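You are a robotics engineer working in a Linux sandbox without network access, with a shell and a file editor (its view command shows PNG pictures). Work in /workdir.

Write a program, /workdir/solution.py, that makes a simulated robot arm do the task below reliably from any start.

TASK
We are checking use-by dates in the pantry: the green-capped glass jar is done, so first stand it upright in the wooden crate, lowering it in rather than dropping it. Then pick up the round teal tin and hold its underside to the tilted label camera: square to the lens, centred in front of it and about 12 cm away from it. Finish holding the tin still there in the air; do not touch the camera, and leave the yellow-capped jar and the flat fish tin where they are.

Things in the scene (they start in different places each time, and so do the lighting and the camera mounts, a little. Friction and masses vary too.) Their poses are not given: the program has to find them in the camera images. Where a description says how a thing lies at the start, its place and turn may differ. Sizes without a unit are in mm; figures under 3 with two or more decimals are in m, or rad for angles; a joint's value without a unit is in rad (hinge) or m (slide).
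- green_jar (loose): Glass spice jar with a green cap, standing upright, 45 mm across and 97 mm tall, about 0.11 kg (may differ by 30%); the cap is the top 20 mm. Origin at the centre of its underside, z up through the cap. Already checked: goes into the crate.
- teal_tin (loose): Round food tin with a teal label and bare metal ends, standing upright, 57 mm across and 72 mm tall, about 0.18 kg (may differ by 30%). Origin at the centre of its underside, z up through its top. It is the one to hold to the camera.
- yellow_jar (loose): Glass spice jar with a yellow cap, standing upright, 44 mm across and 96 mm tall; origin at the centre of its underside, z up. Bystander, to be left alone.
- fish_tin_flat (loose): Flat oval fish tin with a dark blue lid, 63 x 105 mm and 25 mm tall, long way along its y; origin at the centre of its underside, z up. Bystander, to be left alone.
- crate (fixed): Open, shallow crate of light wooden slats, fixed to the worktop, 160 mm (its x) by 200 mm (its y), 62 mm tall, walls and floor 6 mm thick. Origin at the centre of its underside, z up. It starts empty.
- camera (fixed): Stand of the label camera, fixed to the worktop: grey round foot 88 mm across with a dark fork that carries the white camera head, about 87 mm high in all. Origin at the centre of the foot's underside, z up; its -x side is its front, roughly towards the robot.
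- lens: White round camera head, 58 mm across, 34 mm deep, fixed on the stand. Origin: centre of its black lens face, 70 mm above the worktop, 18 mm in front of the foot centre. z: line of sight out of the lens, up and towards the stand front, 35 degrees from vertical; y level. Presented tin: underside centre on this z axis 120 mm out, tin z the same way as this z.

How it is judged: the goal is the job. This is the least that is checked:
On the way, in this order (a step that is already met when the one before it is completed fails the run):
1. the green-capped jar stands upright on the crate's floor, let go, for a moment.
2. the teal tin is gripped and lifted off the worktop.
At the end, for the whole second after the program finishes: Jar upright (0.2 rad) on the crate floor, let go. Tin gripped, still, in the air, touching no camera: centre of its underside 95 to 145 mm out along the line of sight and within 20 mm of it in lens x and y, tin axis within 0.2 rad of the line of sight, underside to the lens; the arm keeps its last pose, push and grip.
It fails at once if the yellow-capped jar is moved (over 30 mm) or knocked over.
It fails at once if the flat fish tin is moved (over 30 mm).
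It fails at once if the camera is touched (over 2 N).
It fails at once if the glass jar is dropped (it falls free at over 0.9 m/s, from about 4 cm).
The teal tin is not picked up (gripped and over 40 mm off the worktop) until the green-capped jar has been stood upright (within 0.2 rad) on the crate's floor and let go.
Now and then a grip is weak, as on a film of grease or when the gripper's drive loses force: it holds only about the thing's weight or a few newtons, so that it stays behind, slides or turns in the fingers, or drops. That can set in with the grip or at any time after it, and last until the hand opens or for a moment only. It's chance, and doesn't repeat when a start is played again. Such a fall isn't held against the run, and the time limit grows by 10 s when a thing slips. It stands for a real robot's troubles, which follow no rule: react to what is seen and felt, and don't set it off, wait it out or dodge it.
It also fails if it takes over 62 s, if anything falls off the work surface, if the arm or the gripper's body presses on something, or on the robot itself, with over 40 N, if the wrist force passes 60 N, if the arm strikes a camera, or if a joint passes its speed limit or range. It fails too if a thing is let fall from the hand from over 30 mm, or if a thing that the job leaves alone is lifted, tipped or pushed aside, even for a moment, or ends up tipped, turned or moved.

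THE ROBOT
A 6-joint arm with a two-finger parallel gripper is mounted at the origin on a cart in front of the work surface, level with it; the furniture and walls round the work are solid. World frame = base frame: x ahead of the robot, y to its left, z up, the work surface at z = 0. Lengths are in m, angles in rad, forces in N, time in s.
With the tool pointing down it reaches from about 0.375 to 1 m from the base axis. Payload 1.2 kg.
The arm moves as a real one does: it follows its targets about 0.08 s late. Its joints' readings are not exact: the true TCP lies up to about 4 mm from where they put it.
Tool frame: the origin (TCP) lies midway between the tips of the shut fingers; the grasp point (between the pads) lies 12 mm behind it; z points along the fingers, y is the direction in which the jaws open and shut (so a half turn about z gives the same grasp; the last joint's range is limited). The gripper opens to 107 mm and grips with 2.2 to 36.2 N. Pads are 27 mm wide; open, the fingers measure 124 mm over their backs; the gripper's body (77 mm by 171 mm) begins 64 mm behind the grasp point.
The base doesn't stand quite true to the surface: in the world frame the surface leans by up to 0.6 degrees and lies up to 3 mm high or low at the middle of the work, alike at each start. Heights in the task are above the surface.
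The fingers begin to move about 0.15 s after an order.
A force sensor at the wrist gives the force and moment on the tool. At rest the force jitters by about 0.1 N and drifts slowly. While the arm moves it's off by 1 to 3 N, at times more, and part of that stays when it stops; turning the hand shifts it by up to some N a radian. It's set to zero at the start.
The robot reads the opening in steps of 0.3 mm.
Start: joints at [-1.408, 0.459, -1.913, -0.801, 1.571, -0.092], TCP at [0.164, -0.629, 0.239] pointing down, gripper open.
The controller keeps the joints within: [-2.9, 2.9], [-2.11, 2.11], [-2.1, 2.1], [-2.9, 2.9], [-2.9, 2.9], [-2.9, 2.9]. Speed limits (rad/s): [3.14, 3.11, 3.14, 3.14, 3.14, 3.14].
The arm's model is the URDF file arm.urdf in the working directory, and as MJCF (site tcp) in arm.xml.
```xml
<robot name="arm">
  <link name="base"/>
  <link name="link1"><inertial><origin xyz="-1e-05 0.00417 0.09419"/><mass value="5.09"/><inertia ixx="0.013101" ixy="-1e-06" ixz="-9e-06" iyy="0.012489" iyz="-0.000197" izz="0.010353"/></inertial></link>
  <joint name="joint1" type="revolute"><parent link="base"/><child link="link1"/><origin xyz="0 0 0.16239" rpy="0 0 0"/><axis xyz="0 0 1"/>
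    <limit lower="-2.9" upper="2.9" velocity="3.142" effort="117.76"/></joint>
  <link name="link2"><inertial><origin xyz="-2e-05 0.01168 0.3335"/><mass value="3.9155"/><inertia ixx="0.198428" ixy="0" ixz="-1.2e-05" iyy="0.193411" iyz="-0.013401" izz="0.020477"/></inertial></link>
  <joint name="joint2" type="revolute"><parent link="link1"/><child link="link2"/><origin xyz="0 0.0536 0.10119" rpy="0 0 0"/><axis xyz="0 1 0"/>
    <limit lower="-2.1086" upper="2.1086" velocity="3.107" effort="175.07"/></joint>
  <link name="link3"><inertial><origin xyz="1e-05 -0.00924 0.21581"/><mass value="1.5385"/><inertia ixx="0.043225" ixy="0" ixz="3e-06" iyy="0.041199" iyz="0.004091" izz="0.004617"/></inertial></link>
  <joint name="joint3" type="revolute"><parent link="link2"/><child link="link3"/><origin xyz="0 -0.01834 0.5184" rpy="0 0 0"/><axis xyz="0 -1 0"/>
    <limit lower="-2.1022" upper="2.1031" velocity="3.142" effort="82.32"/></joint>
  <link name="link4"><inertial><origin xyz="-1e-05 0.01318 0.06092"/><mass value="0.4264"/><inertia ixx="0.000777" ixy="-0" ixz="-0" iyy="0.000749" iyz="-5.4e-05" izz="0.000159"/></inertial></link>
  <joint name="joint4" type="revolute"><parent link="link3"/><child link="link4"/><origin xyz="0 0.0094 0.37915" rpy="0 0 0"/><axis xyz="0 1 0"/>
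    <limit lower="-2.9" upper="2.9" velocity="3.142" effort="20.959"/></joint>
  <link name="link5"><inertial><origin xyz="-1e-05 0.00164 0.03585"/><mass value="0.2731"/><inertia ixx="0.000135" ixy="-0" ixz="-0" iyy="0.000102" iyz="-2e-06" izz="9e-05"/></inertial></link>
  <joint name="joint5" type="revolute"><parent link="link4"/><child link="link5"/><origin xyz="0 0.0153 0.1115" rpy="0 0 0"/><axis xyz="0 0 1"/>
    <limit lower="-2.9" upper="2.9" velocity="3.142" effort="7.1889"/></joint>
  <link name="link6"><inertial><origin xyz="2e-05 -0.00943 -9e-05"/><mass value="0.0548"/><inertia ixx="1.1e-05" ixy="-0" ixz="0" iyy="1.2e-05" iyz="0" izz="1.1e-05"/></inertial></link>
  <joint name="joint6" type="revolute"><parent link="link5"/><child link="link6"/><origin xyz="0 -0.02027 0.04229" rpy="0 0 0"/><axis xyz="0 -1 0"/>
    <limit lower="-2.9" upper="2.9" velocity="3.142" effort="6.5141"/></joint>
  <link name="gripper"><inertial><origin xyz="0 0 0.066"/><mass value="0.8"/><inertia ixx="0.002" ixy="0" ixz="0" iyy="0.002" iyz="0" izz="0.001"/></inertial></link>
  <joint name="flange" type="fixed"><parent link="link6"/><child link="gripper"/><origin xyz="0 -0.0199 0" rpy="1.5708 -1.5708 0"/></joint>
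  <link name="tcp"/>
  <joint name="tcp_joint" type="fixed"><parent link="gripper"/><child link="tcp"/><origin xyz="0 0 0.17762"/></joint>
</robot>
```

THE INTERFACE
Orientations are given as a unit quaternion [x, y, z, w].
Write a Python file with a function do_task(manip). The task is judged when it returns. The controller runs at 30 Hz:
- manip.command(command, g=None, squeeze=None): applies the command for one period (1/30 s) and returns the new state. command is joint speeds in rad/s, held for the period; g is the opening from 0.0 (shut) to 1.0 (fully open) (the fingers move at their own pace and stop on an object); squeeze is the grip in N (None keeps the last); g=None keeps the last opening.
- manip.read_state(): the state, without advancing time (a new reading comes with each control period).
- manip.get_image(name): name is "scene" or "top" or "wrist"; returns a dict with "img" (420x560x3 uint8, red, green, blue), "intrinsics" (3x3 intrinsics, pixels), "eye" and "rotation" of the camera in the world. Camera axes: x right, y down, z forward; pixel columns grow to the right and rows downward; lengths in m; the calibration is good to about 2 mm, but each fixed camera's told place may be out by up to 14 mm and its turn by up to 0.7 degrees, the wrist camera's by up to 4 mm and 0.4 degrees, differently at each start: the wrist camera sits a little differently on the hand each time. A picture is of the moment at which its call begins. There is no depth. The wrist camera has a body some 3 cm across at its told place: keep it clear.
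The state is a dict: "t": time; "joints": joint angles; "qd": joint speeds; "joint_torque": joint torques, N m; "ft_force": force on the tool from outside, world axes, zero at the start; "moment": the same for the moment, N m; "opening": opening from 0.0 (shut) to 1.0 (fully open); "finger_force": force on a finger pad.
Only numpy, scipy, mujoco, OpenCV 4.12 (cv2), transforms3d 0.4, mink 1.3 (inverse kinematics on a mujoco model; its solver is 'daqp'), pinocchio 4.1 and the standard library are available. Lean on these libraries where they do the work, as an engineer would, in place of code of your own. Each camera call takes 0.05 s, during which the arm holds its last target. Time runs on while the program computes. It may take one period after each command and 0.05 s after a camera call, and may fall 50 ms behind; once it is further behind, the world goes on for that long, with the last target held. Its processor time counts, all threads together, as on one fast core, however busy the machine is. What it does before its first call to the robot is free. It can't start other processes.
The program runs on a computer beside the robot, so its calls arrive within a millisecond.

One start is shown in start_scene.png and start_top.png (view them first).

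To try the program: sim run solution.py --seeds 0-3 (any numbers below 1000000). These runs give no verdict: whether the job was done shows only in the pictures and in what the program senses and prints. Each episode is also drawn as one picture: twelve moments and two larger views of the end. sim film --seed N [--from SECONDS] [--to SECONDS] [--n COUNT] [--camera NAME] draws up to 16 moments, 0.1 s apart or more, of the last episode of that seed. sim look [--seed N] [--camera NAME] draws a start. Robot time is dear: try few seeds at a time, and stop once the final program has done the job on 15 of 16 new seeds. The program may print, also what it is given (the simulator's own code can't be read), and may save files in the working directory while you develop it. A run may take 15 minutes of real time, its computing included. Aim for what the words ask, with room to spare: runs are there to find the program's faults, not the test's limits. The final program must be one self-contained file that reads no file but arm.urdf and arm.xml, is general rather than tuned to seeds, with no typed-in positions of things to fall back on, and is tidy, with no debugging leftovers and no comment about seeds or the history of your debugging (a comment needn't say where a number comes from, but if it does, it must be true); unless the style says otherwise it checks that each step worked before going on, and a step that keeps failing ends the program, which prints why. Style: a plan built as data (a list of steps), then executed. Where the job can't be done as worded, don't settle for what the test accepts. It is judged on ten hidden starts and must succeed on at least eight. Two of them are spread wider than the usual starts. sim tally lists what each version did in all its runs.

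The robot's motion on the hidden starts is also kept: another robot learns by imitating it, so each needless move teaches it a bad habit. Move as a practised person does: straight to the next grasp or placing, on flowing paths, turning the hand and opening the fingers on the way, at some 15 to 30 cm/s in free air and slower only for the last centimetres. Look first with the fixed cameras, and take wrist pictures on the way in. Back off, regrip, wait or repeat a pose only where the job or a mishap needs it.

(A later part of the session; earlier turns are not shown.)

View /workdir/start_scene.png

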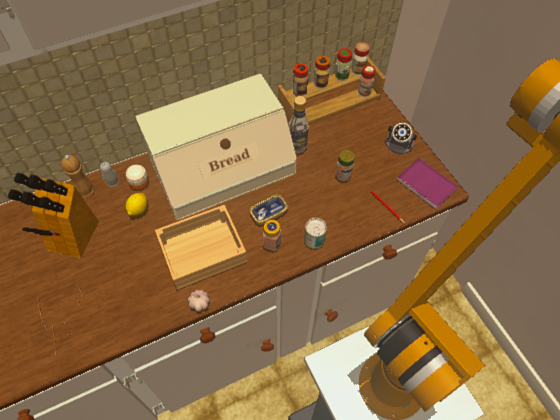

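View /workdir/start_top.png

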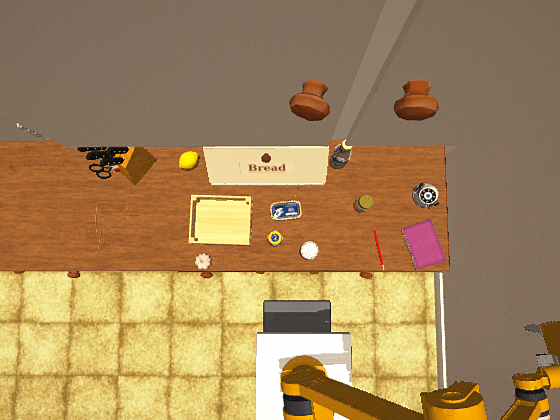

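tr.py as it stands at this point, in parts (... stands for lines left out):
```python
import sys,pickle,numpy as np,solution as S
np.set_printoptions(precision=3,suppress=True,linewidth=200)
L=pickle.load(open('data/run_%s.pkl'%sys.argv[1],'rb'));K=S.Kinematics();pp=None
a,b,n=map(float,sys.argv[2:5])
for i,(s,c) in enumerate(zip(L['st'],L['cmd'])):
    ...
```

```bash
cd /workdir; cat > solution.py <<'E'
"""Stand the green-capped jar in the crate, then hold the teal tin to the label camera.

The job is the list PLAN at the end of this file. Each step checks its own result and raises Mishap
when it is not there; the executor then recovers the item and resumes from the step's `back_to`.
"""
import os
from collections import Counter
from dataclasses import dataclass, field, replace
from typing import Callable

import cv2
import mink
import mujoco
import numpy as np
from scipy.interpolate import CubicSpline
from scipy.ndimage import uniform_filter1d
from scipy.spatial.transform import Rotation, Slerp

cv2.setNumThreads(1)

DT = 1 / 30
UP = np.array([0.0, 0.0, 1.0])
MAX_FAILURES = 5                        # of any one step

# Arm and hand
MAX_OPENING = 0.107
GRASP_POINT = np.array([0.0, 0.0, -0.012])                  # in the tool frame
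JOINT_BOUNDS = np.array([2.8, 2.0, 2.04, 2.8, 2.8, 2.2])    # the last keeps the camera off the wrist
FREE_SPEED, CREEP_SPEED, ACCELERATION = 0.28, 0.025, 0.7
JOINT_SPEED, JOINT_ACCELERATION = 1.6, 6.0
CLEARANCE = 0.022                       # wanted between the hand or its load and anything else
TOUCH_FORCE, BUMP_FORCE = 3.0, 14.0

# Task
CRATE_HALF, CRATE_HEIGHT, CRATE_WALL = np.array([0.08, 0.10]), 0.062, 0.006
FISH_HALF, FISH_HEIGHT = np.array([0.0315, 0.0525]), 0.025
LENS_HEIGHT, LENS_TILT, LENS_AHEAD, SHOW_DISTANCE = 0.07, np.radians(35), 0.018, 0.12
SEARCH_AREA = np.array([[0.30, -0.55], [0.78, 0.75]])       # corners of what the fixed cameras map
REST_AREA = np.array([[0.41, -0.18], [0.59, 0.30]])         # corners of where a thing may be put down


class Mishap(Exception):
    """A step did not have its intended result."""


# ---------------------------------------------------------------- geometry

@dataclass(frozen=True)
class Pose:
    p: np.ndarray
    R: np.ndarray = field(default_factory=lambda: np.eye(3))

    def __matmul__(self, other):
        return Pose(self.p + self.R @ other.p, self.R @ other.R)

    def inverse(self):
        return Pose(-self.R.T @ self.p, self.R.T)

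    def apply(self, points):
        return points @ self.R.T + self.p

    def moved(self, shift):
        return Pose(self.p + shift, self.R)

    def angle_to(self, other):
        return np.arccos(np.clip((np.sum(self.R * other.R) - 1) / 2, -1, 1))

    @property
    def lean(self):
        return np.arccos(np.clip(self.R[2, 2], -1, 1))


def turn(yaw, pitch=0.0):
    return Rotation.from_euler("ZY", [yaw, pitch]).as_matrix()


def hand_at(point, heading, tilt):
    """Grasp point at `point`, fingers down and leaning towards `heading`, the wrist camera behind them."""
    R = turn(heading, -tilt) @ np.diag([-1.0, 1.0, -1.0])
    return Pose(point - R @ GRASP_POINT, R)


def lens_pose(xy, yaw):
    return Pose(np.r_[xy, LENS_HEIGHT], turn(yaw, -LENS_TILT))


def bearing(p):
    return np.arctan2(p[1], p[0])


def degrees(first, last, step):
    return np.radians(np.arange(first, last + step / 2, step))


def ease(u):
    u = np.clip(u, 0, 1)
    return u * u * (3 - 2 * u)


def bezier(first, bend, last, count):
    u = np.linspace(0, 1, count)[:, None]
    return (1 - u) ** 2 * first + 2 * u * (1 - u) * bend + u ** 2 * last


def grid(*axes):
    return np.stack(np.meshgrid(*axes), -1).reshape(-1, len(axes))


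def rings(radius, heights, count=24):
    angle, z = grid(np.linspace(0, 2 * np.pi, count, endpoint=False), heights).T
    return np.c_[radius * np.cos(angle), radius * np.sin(angle), z]


@dataclass(frozen=True)
class Solid:
    """A rounded box standing on the worktop: a cylinder if `half` is zero, only walls if `wall`."""
    centre: np.ndarray
    height: float
    radius: float = 0.0
    half: np.ndarray = field(default_factory=lambda: np.zeros(2))
    yaw: float = 0.0
    wall: float = 0.0

    def distance(self, points):
        out = np.abs((points[..., :2] - self.centre) @ turn(self.yaw)[:2, :2]) - self.half
        u, v = out[..., 0], out[..., 1]
        side = np.hypot(np.maximum(u, 0), np.maximum(v, 0)) + np.minimum(np.maximum(u, v), 0) - self.radius
        if self.wall:
            side = np.maximum(side, -side - self.wall)
        above = points[..., 2] - self.height
        return np.hypot(np.maximum(side, 0), np.maximum(above, 0)) + np.minimum(np.maximum(side, above), 0)


class Worktop:
    @staticmethod
    def distance(points):
        return points[..., 2]


class WallSide:
    """Keep-out zone of the workcell: the fittings along the wall and the cupboards above them."""

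    @staticmethod
    def distance(points):
        x, y, z = np.moveaxis(points, -1, 0)
        low = np.maximum.reduce([0.655 - x, 0.92 * (0.655 - x) + 0.39 * (z - 0.075), z - 0.21])
        tall = np.maximum.reduce([0.64 - x, 0.53 - y, z - 0.36])
        cupboards = np.maximum(0.60 - x, 0.67 - z)
        return np.minimum.reduce([low, tall, cupboards])


def hand_points(opening):
    """Points on the fingers, the gripper's body and the wrist camera, in the tool frame."""
    sides = np.array([opening / 2, opening / 2 + 0.009])
    return np.vstack([
        grid([-0.0135, 0, 0.0135], np.r_[sides, -sides], [0, -0.025, -0.05]),
        grid(np.linspace(-0.0385, 0.0385, 4), np.linspace(-0.0855, 0.0855, 9), [-0.076]),
        grid([-0.0385, 0.0385], [-0.0855, 0, 0.0855], [-0.105, -0.135]),
        grid([0.06, 0.10], [-0.035, 0.005], [-0.138, -0.178])])


def clearances(poses, points, solids):
    """Least distance from the points to each solid at each pose, as [solid, pose]."""
    world = np.array([pose.apply(points) for pose in poses])
    return np.array([solid.distance(world).min(axis=1) for solid in solids])


@dataclass(frozen=True)
class Item:
    """A cylinder that gets picked up. Its frame is the centre of its underside, z along its axis."""
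    name: str
    radius: float
    height: float
    grip_height: float
    squeeze: float
    top_colour: str                     # colour class by which it is outlined when it stands,
    top_from: float                     # and the height at which that colour begins

    @property
    def opening(self):
        return 2 * self.radius + 0.028

    def centre(self, pose):
        return pose.apply(self.height / 2 * UP)

    def lying(self, xy, floor, heading):
        """Its pose on its side, with its middle over xy and its underside towards `heading`."""
        R = turn(heading, -np.pi / 2)
        return Pose(np.r_[xy, floor + self.radius] - self.height / 2 * R[:, 2], R)

    def surface(self):
        return rings(self.radius, np.linspace(0, self.height, 3), 12)

    def solid(self, pose):
        middle = self.centre(pose)
        if stands(pose):
            return Solid(middle[:2], pose.p[2] + self.height, self.radius)
        return Solid(middle[:2], middle[2] + self.radius, half=np.array([self.height / 2, self.radius]),
                     yaw=bearing(pose.R[:, 2]))


def stands(pose):
    return pose.lean < np.pi / 4


JAR = Item("jar", 0.0225, 0.097, 0.060, 20.0, "green", 0.077)
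TIN = Item("tin", 0.0285, 0.072, 0.046, 30.0, "metal", 0.0)


# ---------------------------------------------------------------- seeing

# What round tops look like from above: height, then (colour class, inner and outer radius, weight).
TOPS = {
    "jar": (0.097, [("green", 0, 0.021, 1), ("green", 0.027, 0.036, -0.7)]),
    "tin": (0.072, [("white", 0, 0.028, 1), ("white", 0.033, 0.042, -1), ("teal", 0.028, 0.07, 1)]),
    "yellow jar": (0.096, [("yellow", 0.014, 0.021, 0.7), ("blue", 0, 0.011, 0.6), ("yellow", 0, 0.01, -0.7)]),
    "lens": (LENS_HEIGHT, [("dark", 0.013, 0.021, 0.8), ("white", 0.023, 0.029, 0.6), ("white", 0.007, 0.012, 0.3)]),
}


def tones(image, reference):
    """How much greener, bluer and lighter than the reference each pixel is; shadows alter only the last."""
    r, g, b = cv2.split(np.log((image.astype("f4") + 4) / (np.float32(reference) + 4)))
    return g - r, b - g, g


def colours(image, wood):
    """Soft colour classes, measured against the worktop's colour so that the lighting cancels."""
    greener, bluer, lighter = tones(image, wood)

    def over(value, level):
        return np.clip((value - level) * 10 + 0.5, 0, 1)

    metal = over(bluer, 0.24) * over(greener, 0.15)
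    green = over(greener, 0.12) * over(-bluer, 0.04) * over(-lighter, -0.52)
    deep_green = over(greener, 0.45) * over(-bluer, -0.24)
    return {
        "green": np.maximum(green, deep_green),
        "metal": metal,
        "body": np.maximum(metal, deep_green),
        "white": metal * over(lighter, 0.5),
        "dark": metal * over(-lighter, -0.25),
        "yellow": over(-bluer, 0.6) * over(lighter, 0.45),
        "blue": over(bluer, 0.7) * over(greener, 0.35) * over(-lighter, -0.45),
        "teal": over(greener, 0.6) * over(-bluer, -0.7) * over(bluer, 0.2),
        "pale": np.maximum(over(lighter, 0.42), over(greener + bluer, 0.12)) * over(bluer, -0.15) * over(-bluer, -0.47),
    }


class View:
    """One camera picture with its calibration."""

    def __init__(self, shot):
        self.image = shot["img"]
        self.eye = np.array(shot["eye"])
        self.KR = np.array(shot["intrinsics"]) @ Rotation.from_quat(shot["rotation"]).as_matrix().T
        coarse = np.ascontiguousarray(self.image[::6, ::6])
        hue, saturation, _ = cv2.split(cv2.cvtColor(coarse, cv2.COLOR_RGB2HSV))
        wooden = (hue >= 8) & (hue <= 15) & (saturation > 115) & (saturation < 205)
        self.wood = np.percentile(coarse[wooden] if wooden.any() else coarse.reshape(-1, 3), 60, axis=0)

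    def project(self, points):
        h = (points - self.eye) @ self.KR.T
        return h[..., :2] / h[..., 2:]

    def at_height(self, pixel, z):
        ray = np.linalg.solve(self.KR, np.r_[pixel, 1.0])
        return self.eye + ray * (z - self.eye[2]) / ray[2]

    def rectified(self, origin, across, down, size):
        """The picture on the plane whose pixel (i, j) is at origin + i * across + j * down."""
        return cv2.warpPerspective(self.image, self.KR @ np.c_[across, down, origin - self.eye], size,
                                   flags=cv2.INTER_LINEAR | cv2.WARP_INVERSE_MAP,
                                   borderMode=cv2.BORDER_REPLICATE)


class Overhead:
    """A fixed camera's picture as maps of the search area, at any height."""
    STEP = 0.003
    SIZE = tuple(((SEARCH_AREA[1] - SEARCH_AREA[0]) / STEP).astype(int))

    def __init__(self, shot):
        self.view = View(shot)
        self.wood = np.median(self.image(0.0)[::3, ::3].reshape(-1, 3), axis=0)

    def image(self, z):
        return self.view.rectified(np.r_[SEARCH_AREA[0], z], [self.STEP, 0, 0], [0, self.STEP, 0], self.SIZE)

    def colours(self, z):
        return colours(self.image(z), self.wood)

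    def xy(self, cell):
        return SEARCH_AREA[0] + np.array(cell) * self.STEP

    def ground(self):
        """The point on the worktop of every cell."""
        return np.dstack([self.xy(np.dstack(np.meshgrid(*map(np.arange, self.SIZE)))), np.zeros(self.SIZE[::-1])])

    def offsets(self, reach):
        n = int(reach / self.STEP) + 1
        return np.mgrid[-n:n + 1, -n:n + 1][::-1].transpose(1, 2, 0) * self.STEP

    def top_score(self, name):
        z, bands = TOPS[name]
        classes, score = self.colours(z), 0
        for colour, inner, outer, weight in bands:
            radius = np.linalg.norm(self.offsets(outer), axis=-1)
            band = (radius >= inner) & (radius <= outer)
            score = score + cv2.filter2D(classes[colour], -1, band * weight / band.sum())
        return score

    def find_rectangle(self, mask, half, border):
        """(score, centre, yaw) of the rectangle that is best filled by `mask` and clear around it."""
        offsets = self.offsets(np.linalg.norm(half + border))

        def match(yaw):
            out = (np.abs(offsets @ turn(yaw)[:2, :2]) - half).max(axis=-1)
            rim, around = (out <= 0) & (out > -border / 2), (out > 0) & (out < border)
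            kernel = 0.5 * (out <= 0) / (out <= 0).sum() + 0.5 * rim / rim.sum() - around / around.sum()
            _, score, _, cell = cv2.minMaxLoc(cv2.filter2D(mask, -1, kernel))
            return score, cell, yaw

        rough = max(map(match, degrees(-90, 78, 12)))[2]
        score, cell, yaw = max(map(match, rough + degrees(-6, 6, 2)))
        return score, self.xy(cell), yaw


def find_top(name, top, side):
    """Where each of the two fixed cameras puts the round top that both agree on."""
    slack = 14
    first, second = top.top_score(name), side.top_score(name)
    _, score, _, cell = cv2.minMaxLoc(first + cv2.dilate(second, np.ones((2 * slack + 1,) * 2)))
    if score < 0.8:
        raise Mishap(f"the {name} is not to be seen")
    near = cv2.circle(np.zeros(second.shape, "u1"), cell, slack + 2, 1, -1)
    return top.xy(cell), side.xy(cv2.minMaxLoc(second, near)[3])


def find_clutter(top, known):
    """Small light things lying about that the task does not name, leaving out the map's front edge."""
    classes = top.colours(0.03)
    mask = (classes["white"] + classes["yellow"] > 0.5).astype("u1")
    _, _, stats, cells = cv2.connectedComponentsWithStats(cv2.morphologyEx(mask, cv2.MORPH_CLOSE, np.ones((3, 3))))
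    radii = np.sqrt(stats[:, cv2.CC_STAT_AREA] / np.pi) * top.STEP
    return [Solid(top.xy(cell), 2 * radius, radius + 0.003) for cell, radius in zip(cells, radii)
            if 0.015 < radius < 0.045 and cell[0] * top.STEP > 0.05
            and all(solid.distance(np.r_[top.xy(cell), 0]) > 0.015 for solid in known)]


def lens_face():
    """Brightness of the lens face, 1 mm a pixel: lens, light collar, black ring with eight lamps, white rim."""
    x, y = np.mgrid[-152:153, -152:153] * 0.0002
    radius = np.hypot(x, y)
    face = np.select([radius < 0.006, radius < 0.0135, radius < 0.025, radius < 0.029], [0.3, 0.85, 0.1, 1.0], 0.35)
    for lamp in rings(0.0195, [0], 8):
        face[np.hypot(x - lamp[0], y - lamp[1]) < 0.0028] = 1.0
    return cv2.resize(face.astype("f4"), (61, 61), interpolation=cv2.INTER_AREA)


LENS_FACE = lens_face()


def match_lens(view, xy, yaw, reach):
    """(correlation, place) of the best match of the lens face at this yaw within `reach` of xy."""
    lens, step = lens_pose(xy, yaw), 0.001
    margin = round(reach / step)
    half = len(LENS_FACE) // 2 + margin
    across, down = lens.R[:, 0] * step, lens.R[:, 1] * step
    patch = view.rectified(lens.p - half * (across + down), across, down, (2 * half + 1,) * 2)[..., 1]
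    _, score, _, (i, j) = cv2.minMaxLoc(cv2.matchTemplate(patch.astype("f4"), LENS_FACE, cv2.TM_CCOEFF_NORMED))
    centre = lens.p + (i - margin) * across + (j - margin) * down
    return score, view.at_height(view.project(centre), LENS_HEIGHT)[:2]


def find_outline(view, item, pose, reach):
    """(contrast, pose) of the level shift within `reach` that best outlines the item in a wrist picture."""
    colour, lowest = (item.top_colour, item.top_from) if stands(pose) else ("body", 0.0)
    for band, span in ((0.006, reach), (0.003, 0.006)):
        points = pose.apply(rings(item.radius, [lowest, item.height]))
        middle = points.mean(axis=0)
        scale = np.linalg.norm(view.project(middle + [0, 0.01, 0]) - view.project(middle)) / 0.01
        pixels = view.project(points)
        band_px, span_px = int(band * scale) + 1, int(span * scale) + 1
        corner = pixels.min(axis=0).astype(int) - band_px - 1
        size = pixels.max(axis=0).astype(int) + band_px + 2 - corner
        if size.max() > len(view.image):
            return 0.0, pose
        shape = np.zeros(size[::-1], "u1")
        cv2.fillConvexPoly(shape, cv2.convexHull(((pixels - corner) * 16).astype("i4")), 1, shift=4)
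        brush = cv2.getStructuringElement(cv2.MORPH_ELLIPSE, (2 * band_px + 1,) * 2)
        inside, outside = shape - cv2.erode(shape, brush), cv2.dilate(shape, brush) - shape
        kernel = (inside / inside.sum() - outside / outside.sum()).astype("f4")
        crop = cv2.warpAffine(view.image, np.c_[np.eye(2), span_px - corner], tuple(size + 2 * span_px))
        mask = colours(crop, view.wood)[colour] * crop.any(axis=-1)
        _, score, _, cell = cv2.minMaxLoc(cv2.matchTemplate(mask, kernel, cv2.TM_CCORR))
        pose = pose.moved(view.at_height(view.project(middle) + cell - span_px, middle[2]) - middle)
    return score, pose


def right_way_up(view, item, pose):
    """Positive if a lying item's top is at the end where `pose` has it, negative if at the other.

    The jar has its green cap. The tin's label has yellow print near the top, and a red picture
    and a bar code near the underside.
    """
    facing = bearing(pose.inverse().apply(view.eye))
    angle, z = np.meshgrid(facing + degrees(-65, 65, 1), np.linspace(0, item.height, 145))
    side = np.dstack([item.radius * np.cos(angle), item.radius * np.sin(angle), z])
    label = cv2.remap(view.image, view.project(pose.apply(side)).astype("f4"), None, cv2.INTER_LINEAR)
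    if item is JAR:
        green = colours(label, view.wood)["green"]
        return green[-30:].mean() - green[:30].mean()
    greener, bluer, lighter = tones(label, view.wood)
    yellow = (bluer < 0.05) & (greener > 0.15)
    red = greener < 0.12
    bars = (np.abs(lighter - cv2.blur(lighter, (7, 1))) > 0.1) & (greener > 0.2) & (greener < 0.55) & (bluer > 0.3)
    top_like = 2.0 * yellow - 2.0 * red - bars
    return top_like[-50:-20].mean() - top_like[20:50].mean()


class Grip:
    """Follows how an item slides and turns between the pads, against a picture of when it was gripped.

    A slip is (shift along tool x, shift along tool z, turn about the line between the pads).
    """
    STEPS = np.array([0.001, 0.001, np.radians(1.5)])
    AROUND = grid(*[[-1, 0, 1]] * 3)
    ANYWHERE = grid(np.arange(-20, 21, 5), np.arange(-5, 46, 5), np.arange(-30, 31, 6)) * STEPS

    def __init__(self, item, held, view, tool):
        self.item, self.first_held, self.slip = item, held, np.zeros(3)
        self.KR, self.eye = view.KR @ tool.R, tool.inverse().apply(view.eye)
        side = rings(item.radius, np.linspace(0.001, item.height - 0.001, 30), 40)
        end = np.vstack([rings(item.radius * share, [0], round(30 * share)) for share in (0.3, 0.6, 0.8, 0.95)])
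        points = held.apply(np.vstack([side, end, end + item.height * UP]))
        normals = np.vstack([side * [1, 1, 0] / item.radius, 0 * end - UP, 0 * end + UP]) @ held.R.T
        sight = (self.eye - points) / np.linalg.norm(self.eye - points, axis=1, keepdims=True)
        self.points = points[((sight * normals).sum(axis=1) > 0.05) & (np.abs(points[:, 1]) < 0.75 * item.radius)]
        self.reference = [self.sample(level, self.slip[None]) for level in self.pyramid(view)]

    @property
    def held(self):
        """The item's pose in the tool frame."""
        R = turn(0, self.slip[2])
        return Pose(GRASP_POINT - R @ GRASP_POINT + [self.slip[0], 0, self.slip[1]], R) @ self.first_held

    @staticmethod
    def pyramid(view):
        """Half-size maps of colour and of local contrast, a blurred and a sharp one."""
        greener, bluer, lighter = tones(cv2.pyrDown(view.image), 128)
        sharp = cv2.merge([greener, bluer, 0.5 * (lighter - cv2.blur(lighter, (7, 7)))])
        return cv2.GaussianBlur(sharp, (0, 0), 2.5), sharp

    def sample(self, level, slips):
        x, y, z = (self.points - GRASP_POINT).T
        cos, sin = np.cos(slips[:, 2:]), np.sin(slips[:, 2:])
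        moved = np.dstack([cos * x + sin * z + slips[:, :1], y + 0 * cos, cos * z - sin * x + slips[:, 1:2]])
        h = (moved + GRASP_POINT - self.eye) @ self.KR.T
        return cv2.remap(level, (h[..., :2] / h[..., 2:] / 2).astype("f4"), None, cv2.INTER_LINEAR)

    def update(self, view):
        """Measures the slip in a new picture; returns how far the item's ends moved since the last."""
        levels = self.pyramid(view)

        def misfits(level, slips):
            difference = np.abs(self.sample(levels[level], slips) - self.reference[level]).sum(axis=-1)
            return np.minimum(difference, 0.3).mean(axis=-1)

        def descend(slip, stages):
            for level, scale in stages:
                for _ in range(8):
                    slips = slip + self.AROUND * self.STEPS * scale
                    errors = misfits(level, slips)
                    if errors.min() >= errors[len(errors) // 2]:
                        break
                    slip = slips[errors.argmin()]
            return errors.min(), slip

        fits = [descend(self.slip, [(1, 0.5)])]
        if fits[0][0] > 0.075 or np.abs((fits[0][1] - self.slip) / self.STEPS).max() > 1.2:
            starts = [self.slip, *self.ANYWHERE[np.argsort(misfits(0, self.ANYWHERE))[:4]]]
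            fits += [descend(start, [(0, 2), (1, 1), (1, 0.5)]) for start in starts]
        ends = np.outer([0, self.item.height], UP)
        before = self.held.apply(ends)
        self.misfit, self.slip = min(fits, key=lambda fit: fit[0])
        return np.linalg.norm(self.held.apply(ends) - before, axis=1).max()


class Scene:
    """Where everything is: mapped from the fixed cameras, then corrected by wrist pictures."""

    def __init__(self, top, side):
        found = {name: find_top(name, top, side) for name in TOPS}
        score, centre, yaw = top.find_rectangle(top.colours(CRATE_HEIGHT)["pale"], CRATE_HALF, 0.015)
        if score < 0.35:
            raise Mishap("the crate is not to be seen")
        crate = Solid(centre, CRATE_HEIGHT, half=CRATE_HALF, yaw=yaw, wall=CRATE_WALL)
        score, centre, yaw = top.find_rectangle(top.colours(FISH_HEIGHT)["blue"], FISH_HALF - 0.008, 0.012)
        if score < 0.1:
            raise Mishap("the fish tin is not to be seen")
        fish = Solid(centre, FISH_HEIGHT, half=FISH_HALF, yaw=yaw)

        def lens_score(yaw):
            return sum(match_lens(camera.view, xy, yaw, 0.007)[0] for camera, xy in zip((top, side), found["lens"]))

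        self.lens_xy, self.lens_score = found["lens"][0], 0.5
        rough = max(bearing(self.lens_xy) + degrees(-78, 78, 6), key=lens_score)
        self.lens_yaw = max(rough + degrees(-3, 3, 1.5), key=lens_score)
        foot = self.lens_xy + LENS_AHEAD * turn(self.lens_yaw)[:2, 0]
        self.poses = {item: Pose(np.r_[found[item.name][0], 0]) for item in (JAR, TIN)}
        self.fixtures = {"crate": crate, "fish tin": fish, "stand": Solid(foot, 0.09, 0.048),
                         "yellow jar": Solid(found["yellow jar"][0], 0.096, 0.025)}
        first_seen = [item.solid(pose) for item, pose in self.poses.items()]
        clutter = find_clutter(top, [*first_seen, *self.fixtures.values(), replace(crate, wall=0), WallSide])
        self.fixtures.update(enumerate(clutter))
        self.first_top, self.first_seen = top, first_seen
        self.offset, self.aligned = np.zeros(2), False      # from the top camera's places to the arm's
        self.shift(0.4 * np.median([second - first for first, second in found.values()], axis=0))

    @property
    def lens(self):
        return lens_pose(self.lens_xy, self.lens_yaw)

    def shift(self, shift):
        self.poses = {item: pose.moved(np.r_[shift, 0]) for item, pose in self.poses.items()}
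        self.fixtures = {name: replace(solid, centre=solid.centre + shift) for name, solid in self.fixtures.items()}
        self.lens_xy, self.offset = self.lens_xy + shift, self.offset + shift

    def solids(self, without=None):
        items = [item.solid(pose) for item, pose in self.poses.items() if item is not without]
        return [*items, *self.fixtures.values(), WallSide, Worktop]

    def depth_in_crate(self, xy):
        """How far xy lies inside the crate's walls."""
        return -replace(self.fixtures["crate"], wall=0, height=1.0).distance(np.r_[xy, 0]) - CRATE_WALL

    def floor(self, xy):
        return CRATE_WALL if self.depth_in_crate(xy) > 0 else 0.0

    def see_item(self, view, item, reach):
        """Corrects the item's place from a wrist picture, and the first time the whole map with it."""
        score, pose = find_outline(view, item, self.poses[item], reach)
        if score < 0.45:
            return False
        if not self.aligned:
            self.shift((pose.p - self.poses[item].p)[:2])
        self.poses[item], self.aligned = pose, True
        return True

    def see_lens(self, view):
        """Corrects the lens from a wrist picture if that shows it better than any before."""
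        score, xy = match_lens(view, self.lens_xy, self.lens_yaw, 0.025)
        if score > self.lens_score - 0.03:
            if score > 0.75:
                self.lens_yaw = max(self.lens_yaw + degrees(-9, 9, 1.5), key=lambda a: match_lens(view, xy, a, 0.002)[0])
            self.lens_score, self.lens_xy = match_lens(view, xy, self.lens_yaw, 0.003)

    def find_fallen(self, top, item):
        """The item's pose, standing or on its side, from what has changed in the top camera's picture."""
        ground = top.ground()
        change = np.abs(np.dstack(tones(top.image(item.radius), self.first_top.image(item.radius)))).sum(axis=-1)
        possible = cv2.dilate((cv2.blur(change, (3, 3)) > 0.3).astype("u1"), np.ones((5, 5))) > 0
        for solid in self.first_seen:
            possible |= solid.distance(ground) < 0.01
        for other, pose in self.poses.items():
            if other is not item:
                possible &= other.solid(pose).distance(ground + np.r_[self.offset, 0]) > 0.008
        _, standing, _, cell = cv2.minMaxLoc(top.top_score(item.name) * possible)
        half = np.array([item.height / 2, item.radius])
        lying, centre, yaw = top.find_rectangle(top.colours(item.radius)["body"] * possible, half, 0.009)
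        if max(standing, lying) < 0.4:
            raise Mishap(f"the {item.name} is not to be found")
        xy = (top.xy(cell) if standing > lying else centre) + self.offset
        return Pose(np.r_[xy, self.floor(xy)]) if standing > lying else item.lying(xy, self.floor(xy), yaw)


# ---------------------------------------------------------------- moving

class Kinematics:
    """The arm with its wrist turned over, the only way it reaches the near part of the worktop."""
    POSTURE = np.array([0.7, -1.6, 2.1, -np.pi / 2, 0.0])

    def __init__(self):
        path = "arm.xml" if os.path.exists("arm.xml") else os.path.join(os.path.dirname(__file__), "arm.xml")
        self.config = mink.Configuration(mujoco.MjModel.from_xml_path(path))
        self.task = mink.FrameTask("tcp", "site", 1.0, 0.3, lm_damping=0.5)
        self.limits = [mink.ConfigurationLimit(self.config.model)]

    def tool(self, q):
        self.config.update(q)
        site = self.config.data.site("tcp")
        return Pose(site.xpos.copy(), site.xmat.reshape(3, 3).copy())

    def solve(self, pose, seed=None):
        """Joint angles for the tool pose, or None."""
        self.config.update(np.r_[bearing(pose.p), self.POSTURE] if seed is None else seed)
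        self.task.set_target(mink.SE3.from_rotation_and_translation(mink.SO3.from_matrix(pose.R), pose.p))
        for _ in range(14):
            step = mink.solve_ik(self.config, [self.task], 1.0, "daqp", limits=self.limits)
            self.config.integrate_inplace(step, 1.0)
            if np.abs(step).max() < 2e-3:
                break
        return self.config.q if np.abs(self.task.compute_error(self.config)).max() < 5e-4 else None

    def wrist_room(self, q):
        """Least distance from the wrist's joints to the wall side, or to above what stands on the worktop."""
        self.config.update(q)
        wrist = np.array([self.config.data.body(link).xpos for link in ("link4", "link5")])
        return min(WallSide.distance(wrist).min(), wrist[:, 2].min() - 0.09)

    def comfortable(self, pose):
        """Whether the pose is reached away from limits and singularities, with the wrist clear of everything."""
        q = self.solve(pose)
        return (q is not None and (np.abs(q) < JOINT_BOUNDS).all() and q[2] < -0.5 and np.sin(q[4]) < -0.35
                and self.wrist_room(q) > 0.07)


def arch(start, goal, height):
    """Tool poses that rise to `height`, cross over and come down, with rounded corners."""
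    ends = np.array([start.p, goal.p])
    # Near the base the crossing swings round it: cutting the corner would leave the elbow's range.
    swing = np.linalg.norm(np.linspace(*ends[:, :2], 9), axis=1).min() < 0.5
    if swing:
        ends = np.array([[np.linalg.norm(p[:2]), 0.5 * bearing(p), p[2]] for p in ends])
    knots = np.array([ends[0], *(np.r_[p[:2], height] for p in ends if p[2] < height - 1e-3), ends[1]])
    points = [knots[0]]
    for before, corner, after in zip(knots, knots[1:], knots[2:]):
        legs = np.array([before, after]) - corner
        share = np.where(np.linalg.norm(legs[:, :2], axis=1) < 1e-6, 0.7, 0.5)
        legs *= np.minimum(share, 0.08 / (np.linalg.norm(legs, axis=1) + 1e-9))[:, None]
        points.extend(bezier(corner + legs[0], corner, corner + legs[1], 12))
    points = np.array([*points, knots[-1]])
    along = np.r_[0, np.cumsum(np.linalg.norm(np.diff(points, axis=0), axis=1) + 1e-9)]
    length = along[-1]
    stations = np.linspace(0, length, 4 + int(length / 0.022 + start.angle_to(goal) / 0.25))
    x, y, z = (np.interp(stations, along, axis) for axis in points.T)
    places = np.c_[x * np.cos(y / 0.5), x * np.sin(y / 0.5), z] if swing else np.c_[x, y, z]
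    # The hand turns only once it is up and before it comes down.
    first = min(0.5 * max(height - start.p[2], 0), 0.25 * length)
    last = length - min(0.6 * max(height - goal.p[2], 0), 0.35 * length)
    turns = Slerp([0, 1], Rotation.from_matrix([start.R, goal.R]))(ease((stations - first) / (last - first)))
    return [Pose(p, R) for p, R in zip(places, turns.as_matrix())]


def close_by(start, goal):
    return np.linalg.norm((goal.p - start.p)[:2]) < 0.015 and start.angle_to(goal) < 0.2


def route(start, goal, points, solids, lowest):
    """The lowest arch that keeps its distance from every solid, or else the one that comes nearest to it."""
    if close_by(start, goal):
        return arch(start, goal, 0.0)
    tried = []
    for height in lowest + np.arange(0, 0.15, 0.02):
        poses = arch(start, goal, height)
        gaps = clearances(poses, points, solids)
        wanted = np.minimum(CLEARANCE, np.minimum(gaps[:, 0], gaps[:, -1]) - 0.003)
        lack = (wanted - gaps.min(axis=1)).max()
        if lack <= 0:
            return poses
        tried.append((lack + 0.02 * height, poses))
    return min(tried, key=lambda entry: entry[0])[1]


class Arm:
    """Streams joint targets to the controller and keeps its latest readings."""

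    def __init__(self, manip, kinematics):
        self.manip, self.kin = manip, kinematics
        self.state = manip.read_state()
        self.target, self.speed = np.array(self.state["joints"]), np.zeros(6)
        self.forces = [self.state["ft_force"]]
        self.fingers, self.squeeze = None, None

    @property
    def turned_over(self):
        return self.target[4] < 0

    @property
    def tool(self):
        return self.kin.tool(self.target)

    @property
    def gap(self):
        return self.state["opening"] * MAX_OPENING

    @property
    def push(self):
        """The sudden part of the wrist force, which leaves out the sensor's drift."""
        return self.forces[-1] - np.median(self.forces, axis=0)

    def look(self):
        return View(self.manip.get_image("wrist"))

    def set_fingers(self, opening, squeeze=None):
        self.fingers, self.squeeze = opening / MAX_OPENING, squeeze

    def tick(self, target):
        self.speed = np.clip((target - self.target) / DT, -2.4, 2.4)
        self.target = self.target + self.speed * DT
        self.state = self.manip.command(self.speed, g=self.fingers, squeeze=self.squeeze)
        self.forces = [*self.forces[-13:], self.state["ft_force"]]

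    def wait(self, seconds, until=lambda: False):
        for _ in range(round(seconds / DT)):
            self.tick(self.target)
            if until():
                break

    def brake(self):
        while self.speed.any():
            slower = max(1 - JOINT_ACCELERATION * DT / np.abs(self.speed).max(), 0)
            self.tick(self.target + self.speed * slower * DT)

    def timed(self, poses, creep):
        """Joint targets for each period along the poses, and the path length done at each."""
        joints, q = [], self.target if self.turned_over else None
        for pose in poses:
            q = self.kin.solve(pose, q)
            if q is None or self.kin.wrist_room(q) < 0.05:
                raise Mishap("the arm cannot follow the path")
            joints.append(q)
        if not self.turned_over:
            # Lead in to the path in joint space, turning the wrist over on the way.
            bend = joints[0] - (joints[1] - joints[0]) * 0.2 / np.linalg.norm(poses[1].p - poses[0].p)
            joints = [*bezier(self.target, bend, joints[0], 40)[:-1], *joints]
        places = np.array([self.kin.tool(q).p for q in joints])
        along = np.r_[0, np.cumsum(np.linalg.norm(np.diff(places, axis=0), axis=1) + 1e-5)]
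        s, ds = np.linspace(0, along[-1], 300, retstep=True)
        curve = CubicSpline(along, joints)
        speed = np.minimum.reduce([
            np.minimum(FREE_SPEED, (CREEP_SPEED if creep else 0.07) + 2.5 * np.maximum(s[-1] - s - creep, 0)),
            JOINT_SPEED / (np.abs(curve(s, 1)).max(axis=1) + 1e-9),
            np.sqrt(JOINT_ACCELERATION / (np.abs(curve(s, 2)).max(axis=1) + 1e-9))])
        speed[[0, -1]] = 0
        speed = np.sqrt((speed ** 2 + 2 * ACCELERATION * np.abs(s[:, None] - s)).min(axis=1))
        times = np.r_[0, np.cumsum(2 * ds / (speed[1:] + speed[:-1]))]
        done = uniform_filter1d(np.interp(np.arange(-DT, times[-1] + 3 * DT, DT), times, s), 5, mode="nearest")
        return curve(done), done

    def follow(self, poses, looks=(), watch=None, creep=0.0):
        """Runs along the poses, creeping over the last `creep`; True if `watch(done, left)` stopped it.

        `looks` are (distance, function) pairs, the distance counted from the end if negative. There the
        function gets a wrist picture, and may return a better goal for the rest of the path to bend to.
        """
        path, done = self.timed(poses, creep)
        due = {}
        for distance, function in looks:
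            k = np.searchsorted(done, distance if distance > 0 else done[-1] + distance)
            if 0 < k < len(path) - 1 and all(abs(k - other) > 3 for other in due):
                due[k] = function
        for k in range(len(path)):
            self.tick(path[k])
            if watch and watch(done[k], done[-1] - done[k]):
                return True
            if k > 6 and np.linalg.norm(self.push) > BUMP_FORCE:
                raise Mishap("the hand bumped into something")
            goal = due[k](self.look()) if k in due else None
            q = goal and self.kin.solve(goal, path[-1])
            if q is not None:
                rest, change = np.arange(len(path) - k), q - path[-1]
                path[k:] += np.outer(ease(rest / min(rest[-1], 10 + 60 * np.abs(change).max())), change)
        return False


# ---------------------------------------------------------------- choosing grasps and places
# A destination is a function (scene, item) -> [(cost, item pose)]; the spin about the item's axis is free.

def in_crate(scene, item):
    """Standing in the crate, from near its middle to further towards the robot."""
    centre = scene.fixtures["crate"].centre
    return [(12 * nearer, Pose(np.r_[centre * (1 - nearer / np.linalg.norm(centre)), CRATE_WALL]))
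            for nearer in (0.012, 0.035)]


def at_lens(scene, _item):
    return [(0.0, scene.lens @ Pose(SHOW_DISTANCE * UP))]


def free_places(scene, item, room):
    """(cost, xy) of the nearest places on the worktop with `room` around them, where the item is now first."""
    here = item.centre(scene.poses[item])[:2]
    places = np.vstack([here, grid(*(np.arange(low, high, 0.03) for low, high in REST_AREA.T))])
    ground = np.c_[places, np.zeros(len(places))]
    others = [solid for solid in scene.solids(without=item) if solid is not Worktop]
    free = (np.min([solid.distance(ground) for solid in others], axis=0) > room) & (places[:, 0] > REST_AREA[0, 0] - 0.03)
    return sorted(((6 * np.linalg.norm(xy - here), xy) for xy in places[free] if not scene.floor(xy)),
                  key=lambda place: place[0])


def standing_nearby(scene, item):
    places = free_places(scene, item, item.radius + 0.015)
    return [(cost, Pose(np.r_[xy, 0])) for cost, xy in places[:3] + places[3:24:5]]


def lying_handily(scene, item):
    """On its side with the underside away from the robot, which is how it is easiest to stand up."""
    places = sorted(free_places(scene, item, item.height / 2 + 0.02), key=lambda place: place[0] + 30 * abs(place[1][0] - 0.52))
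    return [(cost + offset ** 2, item.lying(xy, 0.0, bearing(xy) + offset))
            for cost, xy in places[:6:2] for offset in degrees(-30, 30, 30)]


def grasp_families(item, pose):
    """Lists of (cost, tool pose); the grasps in one list all hold the item in the same way."""
    if stands(pose):
        point = pose.p + item.grip_height * UP
        return [[(0.6 * tilt + 0.3 * offset ** 2, hand_at(point, bearing(point) + offset, tilt))
                 for offset in degrees(-90, 90, 15)] for tilt in degrees(0, 30, 10)]
    point, heading = item.centre(pose) + 0.005 * UP, bearing(-pose.R[:, 2])
    return [[(0.1 * abs(tilt - 0.7), hand_at(point, heading + half_turn, sign * tilt))]
            for tilt in np.radians([45, 30, 55, 15, 0, -20]) for half_turn, sign in ((0, 1), (np.pi, -1))]


class Planner:
    def __init__(self, scene, kinematics):
        self.scene, self.kin = scene, kinematics

    def cheapest(self, item, options):
        """The cheapest reachable one of the (cost, tool pose, ...) options, counting tight gaps as cost."""
        if not options:
            return None
        gaps = clearances([option[1] for option in options], hand_points(item.opening), self.scene.solids(without=item))
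        costs = [option[0] for option in options] + 4 * (np.maximum(1 - gaps[:-1] / CLEARANCE, 0) ** 2).sum(axis=0)
        for i in [i for i in np.argsort(costs) if gaps[:, i].min() > 0][:40]:
            if self.kin.comfortable(options[i][1]):
                return (costs[i], *options[i][1:])
        return None

    def place(self, item, places, held, tool):
        """(cost, tool pose, item pose), preferring little turning and the wrist camera on the robot's side."""
        options, from_item = [], held.inverse()
        spins = [Pose(np.zeros(3), turn(spin)) for spin in degrees(0, 345, 15)]
        for cost, place in places:
            unturned = place @ Pose(np.zeros(3), turn(bearing(place.R.T @ (tool @ held).R[:, 0])))
            for spin in spins:
                pose = unturned @ spin @ from_item
                facing = -pose.R[:2, 0] @ pose.p[:2] / np.linalg.norm(pose.p[:2])
                if facing > -0.6 and pose.R[2, 2] < -0.2:
                    options.append((cost + 0.5 * (1 - facing) + 0.3 * pose.angle_to(tool), pose, unturned @ spin))
        return self.cheapest(item, options)

    def grasp(self, item, destination):
        """The tool pose that is best both for picking the item up and for taking it there, or None."""
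        pose, places = self.scene.poses[item], destination(self.scene, item)
        best_cost, best = np.inf, None
        for family in grasp_families(item, pose):
            grasp = self.cheapest(item, [option for option in family if option[0] < best_cost])
            place = grasp and self.place(item, places, grasp[1].inverse() @ pose, grasp[1])
            if place and grasp[0] + place[0] < best_cost:
                best_cost, best = grasp[0] + place[0], grasp[1]
        return best


# ---------------------------------------------------------------- the steps

class Job:
    def __init__(self, manip, kinematics):
        self.arm = Arm(manip, kinematics)
        self.scene = self.planner = None
        self.grip = None                # set while an item is believed to be in the hand
        self.lost = False               # set while an item is not known to be where the scene has it

    def survey(self):
        """Maps the scene from the fixed cameras."""
        self.scene = Scene(*(Overhead(self.arm.manip.get_image(name)) for name in ("top", "scene")))
        self.planner = Planner(self.scene, self.arm.kin)

    def pick(self, item, destination):
        """Grips the item so that it can be taken to the destination; a fallen one may need two goes."""
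        for goal in (destination, standing_nearby, lying_handily):
            tool = self.planner.grasp(item, goal)
            if tool:
                break
        else:
            raise Mishap(f"there is no room to grasp the {item.name}")
        self.reach(item, tool)
        self.close(item)
        if goal is not destination:
            self.put_down(item, goal)
            raise Mishap(f"the {item.name} had to be put down for a better grasp")

    def put_down(self, item, destination, watch_grip=True):
        """Lowers the item until it touches, lets go, and checks that it stays as it was put."""
        arm, overshoot = self.arm, 0.012
        goal = self.choose_place(item, destination)

        def aim(view):
            self.grip.update(view)
            return self.tool_for(goal).moved(-overshoot * UP)

        def touched(left):
            return left < 0.045 and arm.push[2] > TOUCH_FORCE

        tool = self.tool_for(goal)
        self.carry(item, tool.moved(-overshoot * UP), tool.p[2] + 0.08, [(-0.065, aim)], touched,
                   watch_grip, creep=overshoot + 0.008)
        arm.tick(np.array(arm.state["joints"]))
        self.grip.update(arm.look())
        height = (arm.tool @ self.grip.held).apply(item.surface())[:, 2].min() - self.scene.floor(goal.p[:2])
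        if height > 0.015:
            raise Mishap(f"the {item.name} met something on the way down")
        self.let_go(item)
        if self.lost or abs(self.scene.poses[item].lean - goal.lean) > 0.1:
            raise Mishap(f"the {item.name} did not stay as it was put")
        if destination is in_crate and self.scene.depth_in_crate(self.scene.poses[item].p[:2]) < item.radius:
            raise Mishap(f"the {item.name} is not in the crate")

    def show(self, item, destination):
        """Holds the item to the lens, and checks that it is in place and stays there."""
        arm, scene = self.arm, self.scene
        from_lens = scene.lens.inverse() @ self.choose_place(item, destination)

        def aim(view):
            self.check_slip(view, 0.008)
            scene.see_lens(view)
            return self.tool_for(scene.lens @ from_lens)

        self.carry(item, self.tool_for(scene.lens @ from_lens), arm.tool.p[2] + 0.07, [(-0.05, aim), (-0.12, aim)])
        for _ in range(3):
            arm.wait(0.1)
            goal = aim(arm.look())
            if np.linalg.norm(goal.p - arm.tool.p) < 0.007 and goal.angle_to(arm.tool) < 0.07:
                break
            arm.follow(arch(arm.tool, goal, 0.0))
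        else:
            raise Mishap(f"the {item.name} does not come to rest in front of the lens")
        arm.wait(0.4)
        self.check_grip(item)
        self.check_slip(arm.look(), 0.002)

    def recover(self, item):
        """Leaves the hand empty and the item at rest in a known place."""
        if self.grip and self.holds(item):
            self.grip.update(self.arm.look())
            self.scene.poses[item] = self.arm.tool @ self.grip.held
            if self.resting_pose(item):
                self.let_go(item)
            else:
                upright = self.planner.place(item, standing_nearby(self.scene, item), self.grip.held, self.arm.tool)
                self.put_down(item, standing_nearby if upright else lying_handily, watch_grip=False)
        elif self.grip:
            self.let_go(item)
        if self.lost:
            self.search(item)

    # Parts of steps

    def reach(self, item, tool):
        """Brings the open fingers round the item, correcting by wrist pictures on the way in."""
        arm, scene = self.arm, self.scene
        held, seen = tool.inverse() @ scene.poses[item], []

        def aim(view):
            seen.append(scene.see_item(view, item, 0.015 if any(seen) else 0.04))
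            if len(seen) == 2 and not any(seen):
                raise Mishap(f"the {item.name} is not where it was expected")
            return scene.poses[item] @ held.inverse()

        def open_on_the_way(_done, left):
            if left < 0.3:
                arm.set_fingers(item.opening)

        start, height = arm.tool, item.solid(scene.poses[item]).height + 0.07
        if not arm.turned_over:
            height += 0.03
            start = Pose(np.zeros(3), turn(-0.3)) @ Pose(np.r_[tool.p[:2], height], tool.R)
        looks = [] if close_by(start, tool) else [(-0.16, aim), (-0.095, aim)]
        self.lost = True
        arm.follow(route(start, tool, hand_points(item.opening), scene.solids(), height), looks, open_on_the_way)

    def close(self, item):
        arm = self.arm
        arm.set_fingers(0.0, item.squeeze)
        arm.wait(0.8, lambda: arm.state["finger_force"] > 0.8 * item.squeeze)
        arm.wait(0.1)
        if not self.holds(item):
            raise Mishap(f"the fingers missed the {item.name}")
        self.grip, self.lost = Grip(item, arm.tool.inverse() @ self.scene.poses[item], arm.look(), arm.tool), False
        self.check_grip(item)

    def holds(self, item):
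        return abs(self.arm.gap - 2 * item.radius) < 0.008

    def check_grip(self, item, firmly=True):
        if not self.holds(item):
            raise Mishap(f"the {item.name} slipped out of the fingers")
        if firmly and self.arm.state["finger_force"] < 0.4 * item.squeeze:
            raise Mishap(f"the grip on the {item.name} has gone weak")

    def check_slip(self, view, limit):
        if self.grip.update(view) > limit:
            raise Mishap(f"the {self.grip.item.name} is sliding in the fingers")

    def choose_place(self, item, destination):
        place = self.planner.place(item, destination(self.scene, item), self.grip.held, self.arm.tool)
        if not place:
            raise Mishap(f"the {item.name} cannot be placed as it is held")
        return place[2]

    def tool_for(self, item_pose):
        return item_pose @ self.grip.held.inverse()

    def carry(self, item, goal, lowest, looks, stop=None, watch_grip=True, creep=0.0):
        """Takes the item to the tool pose `goal`, or until `stop(path left)`, minding the grip."""
        def watch(done, left):
            # Once on its way to being put down, an item is better off there than turned back.
            self.check_grip(item, firmly=watch_grip and (stop is None or done < 0.07))
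            return stop and stop(left)

        if watch_grip:
            looks = [(0.015, lambda view: self.check_slip(view, 0.003)), *looks,
                     (0.07, lambda view: self.check_slip(view, 0.005))]
        points = np.vstack([hand_points(2 * item.radius), self.grip.held.apply(item.surface())])
        path = route(self.arm.tool, goal, points, self.scene.solids(without=item), lowest)
        self.arm.follow(path, looks, watch, creep)

    def resting_pose(self, item):
        """The item's pose if the last picture of it between the fingers has it flat on a surface, else None."""
        pose = self.arm.tool @ self.grip.held
        xy = item.centre(pose)[:2]
        floor = self.scene.floor(xy)
        rest = Pose(np.r_[xy, floor]) if stands(pose) else item.lying(xy, floor, bearing(-pose.R[:, 2]))
        flat = abs(pose.lean - rest.lean) < 0.15 and abs(pose.p[2] - rest.p[2]) < 0.01
        return rest if flat and self.grip.misfit < 0.16 else None

    def let_go(self, item):
        arm = self.arm
        arm.set_fingers(item.opening)
        arm.wait(1.0, lambda: arm.gap > item.opening - 0.005)
        self.grip.update(arm.look())
        pose = self.resting_pose(item)
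        self.scene.poses[item] = pose or self.scene.poses[item]
        self.grip, self.lost = None, pose is None

    def move_empty(self, goal):
        arm = self.arm
        arm.follow(route(arm.tool, goal, hand_points(arm.gap), self.scene.solids(), 0.18))
        arm.wait(0.15)

    def search(self, item):
        """Swings out of the top camera's view to find the item, and looks closer if it is on its side."""
        arm, scene = self.arm, self.scene
        arm.set_fingers(item.opening)
        arm.wait(0.5, lambda: arm.gap > item.opening - 0.005)
        self.move_empty(hand_at(turn(-0.9) @ [0.52, 0, 0.24], -0.9, 0.3))
        for _ in range(8):
            before = item.centre(scene.poses[item])
            scene.poses[item] = scene.find_fallen(Overhead(arm.manip.get_image("top")), item)
            if np.linalg.norm(item.centre(scene.poses[item]) - before) < 0.005:
                break
            arm.wait(0.3)
        pose = scene.poses[item]
        if not stands(pose):
            middle = item.centre(pose)
            self.move_empty(hand_at(middle * [1.04, 1.04, 0] + 0.17 * UP, bearing(middle), 0.2))
            view, floor = arm.look(), scene.floor(middle[:2])
            score, pose = max((find_outline(view, item, item.lying(middle[:2], floor, heading), 0.025)
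                               for heading in bearing(-pose.R[:, 2]) + degrees(-15, 15, 3)), key=lambda fit: fit[0])
            if score < 0.4:
                raise Mishap(f"the fallen {item.name} cannot be made out")
            if right_way_up(view, item, pose) < 0:
                pose = item.lying(item.centre(pose)[:2], floor, bearing(pose.R[:, 2]))
        scene.poses[item], self.lost = pose, False


# ---------------------------------------------------------------- the plan

@dataclass(frozen=True)
class Step:
    name: str
    action: Callable
    arguments: tuple                    # the item that the step handles comes first
    back_to: str                        # the step to resume from after a mishap


PLAN = [
    Step("survey", Job.survey, (), back_to="survey"),
    Step("pick up the jar", Job.pick, (JAR, in_crate), back_to="pick up the jar"),
    Step("stand the jar in the crate", Job.put_down, (JAR, in_crate), back_to="pick up the jar"),
    Step("pick up the tin", Job.pick, (TIN, at_lens), back_to="pick up the tin"),
    Step("hold the tin to the lens", Job.show, (TIN, at_lens), back_to="pick up the tin"),
]


def do_task(manip):
    job = Job(manip, Kinematics())
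    steps, failures = list(PLAN), Counter()
    while steps:
        step = steps.pop(0)
        try:
            step.action(job, *step.arguments)
        except Mishap as mishap:
            job.arm.brake()
            failures[step.name] += 1
            print(f"{job.arm.state['t']:.1f} s, {step.name}: {mishap}")
            if failures[step.name] == MAX_FAILURES:
                print(f"Giving up: '{step.name}' failed {MAX_FAILURES} times.")
                return
            steps = PLAN[[planned.name for planned in PLAN].index(step.back_to):]
            if step.arguments:
                steps.insert(0, Step("recover", Job.recover, step.arguments[:1], step.back_to))
    print(f"{job.arm.state['t']:.1f} s: done")
E
cat > gt.py <<'E'
import pickle,time,numpy as np,solution as S
np.set_printoptions(precision=1,suppress=True,linewidth=200)
K=S.Kinematics()
for f in('908342','6a7cb3'):
    L=pickle.load(open('data/run_%s.pkl'%f,'rb'))
    for n,ref,i,p0,R0,hp,hR,p,R in L['extra']:
        it=S.JAR if n=='jar' else S.TIN;t0=S.Pose(p0,R0);h=S.Pose(hp,hR);g=S.Grip(it,h,S.View(L['im'][ref][3]),t0)
        v=S.View(L['im'][i][3]);t=time.time();mv=g.update(v);t=time.time()-t
        tr=S.Pose(p,R).inverse()@t0;sl=tr.apply(S.GRASP_POINT)-S.GRASP_POINT
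        print(n,len(g.points),'true',np.r_[sl[[0,2]]*1e3,np.degrees(np.arctan2(tr.R[0,2],tr.R[0,0]))],'est',g.slip*[1e3,1e3,57.3],'misfit %.3f moved %.1f %.0fms'%(g.misfit,mv*1e3,t*1e3))
for f in '510daf 0fbd07 63e38b a23845'.split():
    L=pickle.load(open('data/run_%s.pkl'%f,'rb'))
    for it,ref,rest in((S.JAR,4,(5,6,7)),(S.TIN,9,(10,11,12,13))):
        t0=K.tool(L['st'][L['im'][ref][2]-1]['joints']);p=t0.apply(S.GRASP_POINT);g=S.Grip(it,t0.inverse()@S.Pose(np.r_[p[:2],0]),S.View(L['im'][ref][3]),t0)
        o=''
        for i in rest:
            v=S.View(L['im'][i][3]);t=time.time();mv=g.update(v);o+='%s %.3f %.1f %.0fms | '%(g.slip*[1e3,1e3,57.3],g.misfit,mv*1e3,(time.time()-t)*1e3)
        print(f,it.name,o)
E
python3 gt.py
```

```text
jar 391 true [-0.  0.  0.] est [0. 0. 0.] misfit 0.021 moved 0.0 4ms
jar 391 true [0.5 3.  0. ] est [ 1.   1.  -0.8] misfit 0.045 moved 1.7 7ms
jar 391 true [1.2 6.9 0. ] est [1.  8.5 0. ] misfit 0.040 moved 8.6 127ms
jar 391 true [ 3.1 17.7  0. ] est [ 3.  21.5  0.8] misfit 0.059 moved 21.7 102ms
jar 391 true [ 5.7 32.5  0. ] est [ 6.  36.   0.8] misfit 0.080 moved 36.5 100ms
jar 391 true [ 7.5 18.5 12. ] est [ 5.  27.  14.3] misfit 0.096 moved 29.9 93ms
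jar 391 true [ 5.7  8.2 25. ] est [ 5.  5. 24.] misfit 0.156 moved 28.5 98ms
jar 391 true [1.2 3.8 7. ] est [1.  1.5 6.8] misfit 0.068 moved 7.9 95ms
jar 391 true [ 0.1  4.  -8. ] est [ 0.   4.5 -8.3] misfit 0.095 moved 10.1 107ms
tin 393 true [ 0.  0. -0.] est [0. 0. 0.] misfit 0.011 moved 0.0 4ms
tin 393 true [-0.  3.  0.] est [1. 1. 0.] misfit 0.027 moved 1.4 6ms
tin 393 true [-0.  7.  0.] est [0.  7.5 0. ] misfit 0.020 moved 7.5 94ms
tin 393 true [-0. 18.  0.] est [ 0. 20.  0.] misfit 0.033 moved 20.0 98ms
tin 393 true [-0. 33.  0.] est [ 0.  35.5  0. ] misfit 0.048 moved 35.5 110ms
tin 393 true [ 4.2 19.6 12. ] est [ 3.  25.  12.8] misfit 0.054 moved 27.2 94ms
tin 393 true [ 4.2  9.1 25. ] est [ 4.   9.5 26.3] misfit 0.089 moved 24.8 109ms
tin 393 true [0.5 4.  7. ] est [0.  4.  7.5] misfit 0.046 moved 7.0 101ms
tin 393 true [-0.6  4.  -8. ] est [-2.   7.  -7.5] misfit 0.077 moved 10.4 107ms
jar 393 true [-0. -0.  0.] est [-0.5  0.5  0. ] misfit 0.068 moved 0.7 5ms
jar 393 true [0.5 3.  0. ] est [0.5 2.  0. ] misfit 0.067 moved 2.1 107ms
jar 393 true [1.2 6.9 0. ] est [ 0.  10.   0.8] misfit 0.070 moved 10.1 108ms
jar 393 true [ 3.1 17.7  0. ] est [ 2.  23.5  0.8] misfit 0.076 moved 23.6 103ms
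jar 393 true [ 5.7 32.5  0. ] est [ 5.  38.   0.8] misfit 0.084 moved 38.4 109ms
jar 393 true [ 7.5 18.5 12. ] est [ 5.  27.  14.3] misfit 0.087 moved 29.9 94ms
jar 393 true [ 5.7  8.2 25. ] est [ 3.5 14.5 28.5] misfit 0.137 moved 30.5 101ms
jar 393 true [1.2 3.8 7. ] est [0.  5.5 7.5] misfit 0.080 moved 8.4 100ms
jar 393 true [ 0.1  4.  -8. ] est [ 0.   3.  -8.3] misfit 0.093 moved 9.4 110ms
tin 393 true [ 0.  0. -0.] est [0. 0. 0.] misfit 0.016 moved 0.0 4ms
tin 393 true [-0.  3.  0.] est [1. 1. 0.] misfit 0.021 moved 1.4 6ms
tin 393 true [-0.  7.  0.] est [0. 8. 0.] misfit 0.020 moved 8.0 90ms
tin 393 true [-0. 18.  0.] est [ 0.  20.5  0. ] misfit 0.029 moved 20.5 104ms
tin 393 true [-0. 33.  0.] est [ 0. 36.  0.] misfit 0.041 moved 36.0 100ms
tin 393 true [ 4.2 19.6 12. ] est [ 3.  22.  12.8] misfit 0.041 moved 24.7 99ms
tin 393 true [ 4.2  9.1 25. ] est [-4.  32.5 33.8] misfit 0.067 moved 41.2 100ms
tin 393 true [0.5 4.  7. ] est [0.  2.5 6.8] misfit 0.039 moved 5.8 103ms
tin 393 true [-0.6  4.  -8. ] est [ 1.   0.5 -8.3] misfit 0.073 moved 5.6 97ms
510daf jar [0. 0. 0.] 0.042 0.0 4ms | [0. 0. 0.] 0.053 0.0 4ms | [ 0.5 -3.  -3.8] 0.272 4.4 103ms | 
510daf tin [0. 0. 0.] 0.017 0.0 4ms | [0. 0. 0.] 0.023 0.0 4ms | [0. 0. 0.] 0.030 0.0 4ms | [0. 0. 0.] 0.036 0.0 4ms | 
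0fbd07 jar [0. 0. 0.] 0.062 0.0 4ms | [0. 0. 0.] 0.090 0.0 90ms | [  5.5  39.  -26.3] 0.267 45.6 101ms | 
0fbd07 tin [0. 0. 0.] 0.010 0.0 3ms | [0. 0. 0.] 0.016 0.0 4ms | [0. 0. 0.] 0.046 0.0 4ms | [0. 0. 0.] 0.038 0.0 3ms | 
63e38b jar [0. 0. 0.] 0.045 0.0 4ms | [0. 0. 0.] 0.073 0.0 3ms | [  7.5  23.5 -23.3] 0.279 32.7 83ms | 
63e38b tin [0. 0. 0.] 0.033 0.0 3ms | [0. 0. 0.] 0.031 0.0 2ms | [0. 0. 0.] 0.030 0.0 2ms | [0. 0. 0.] 0.043 0.0 2ms | 
a23845 jar [0. 0. 0.] 0.049 0.0 3ms | [0. 0. 0.] 0.057 0.0 3ms | [-32.  18.  36.] 0.277 59.4 113ms | 
a23845 tin [0. 0. 0.] 0.013 0.0 4ms | [0. 0. 0.] 0.016 0.0 4ms | [0. 0. 0.] 0.016 0.0 4ms | [0. 0. 0.] 0.029 0.0 4ms |
```

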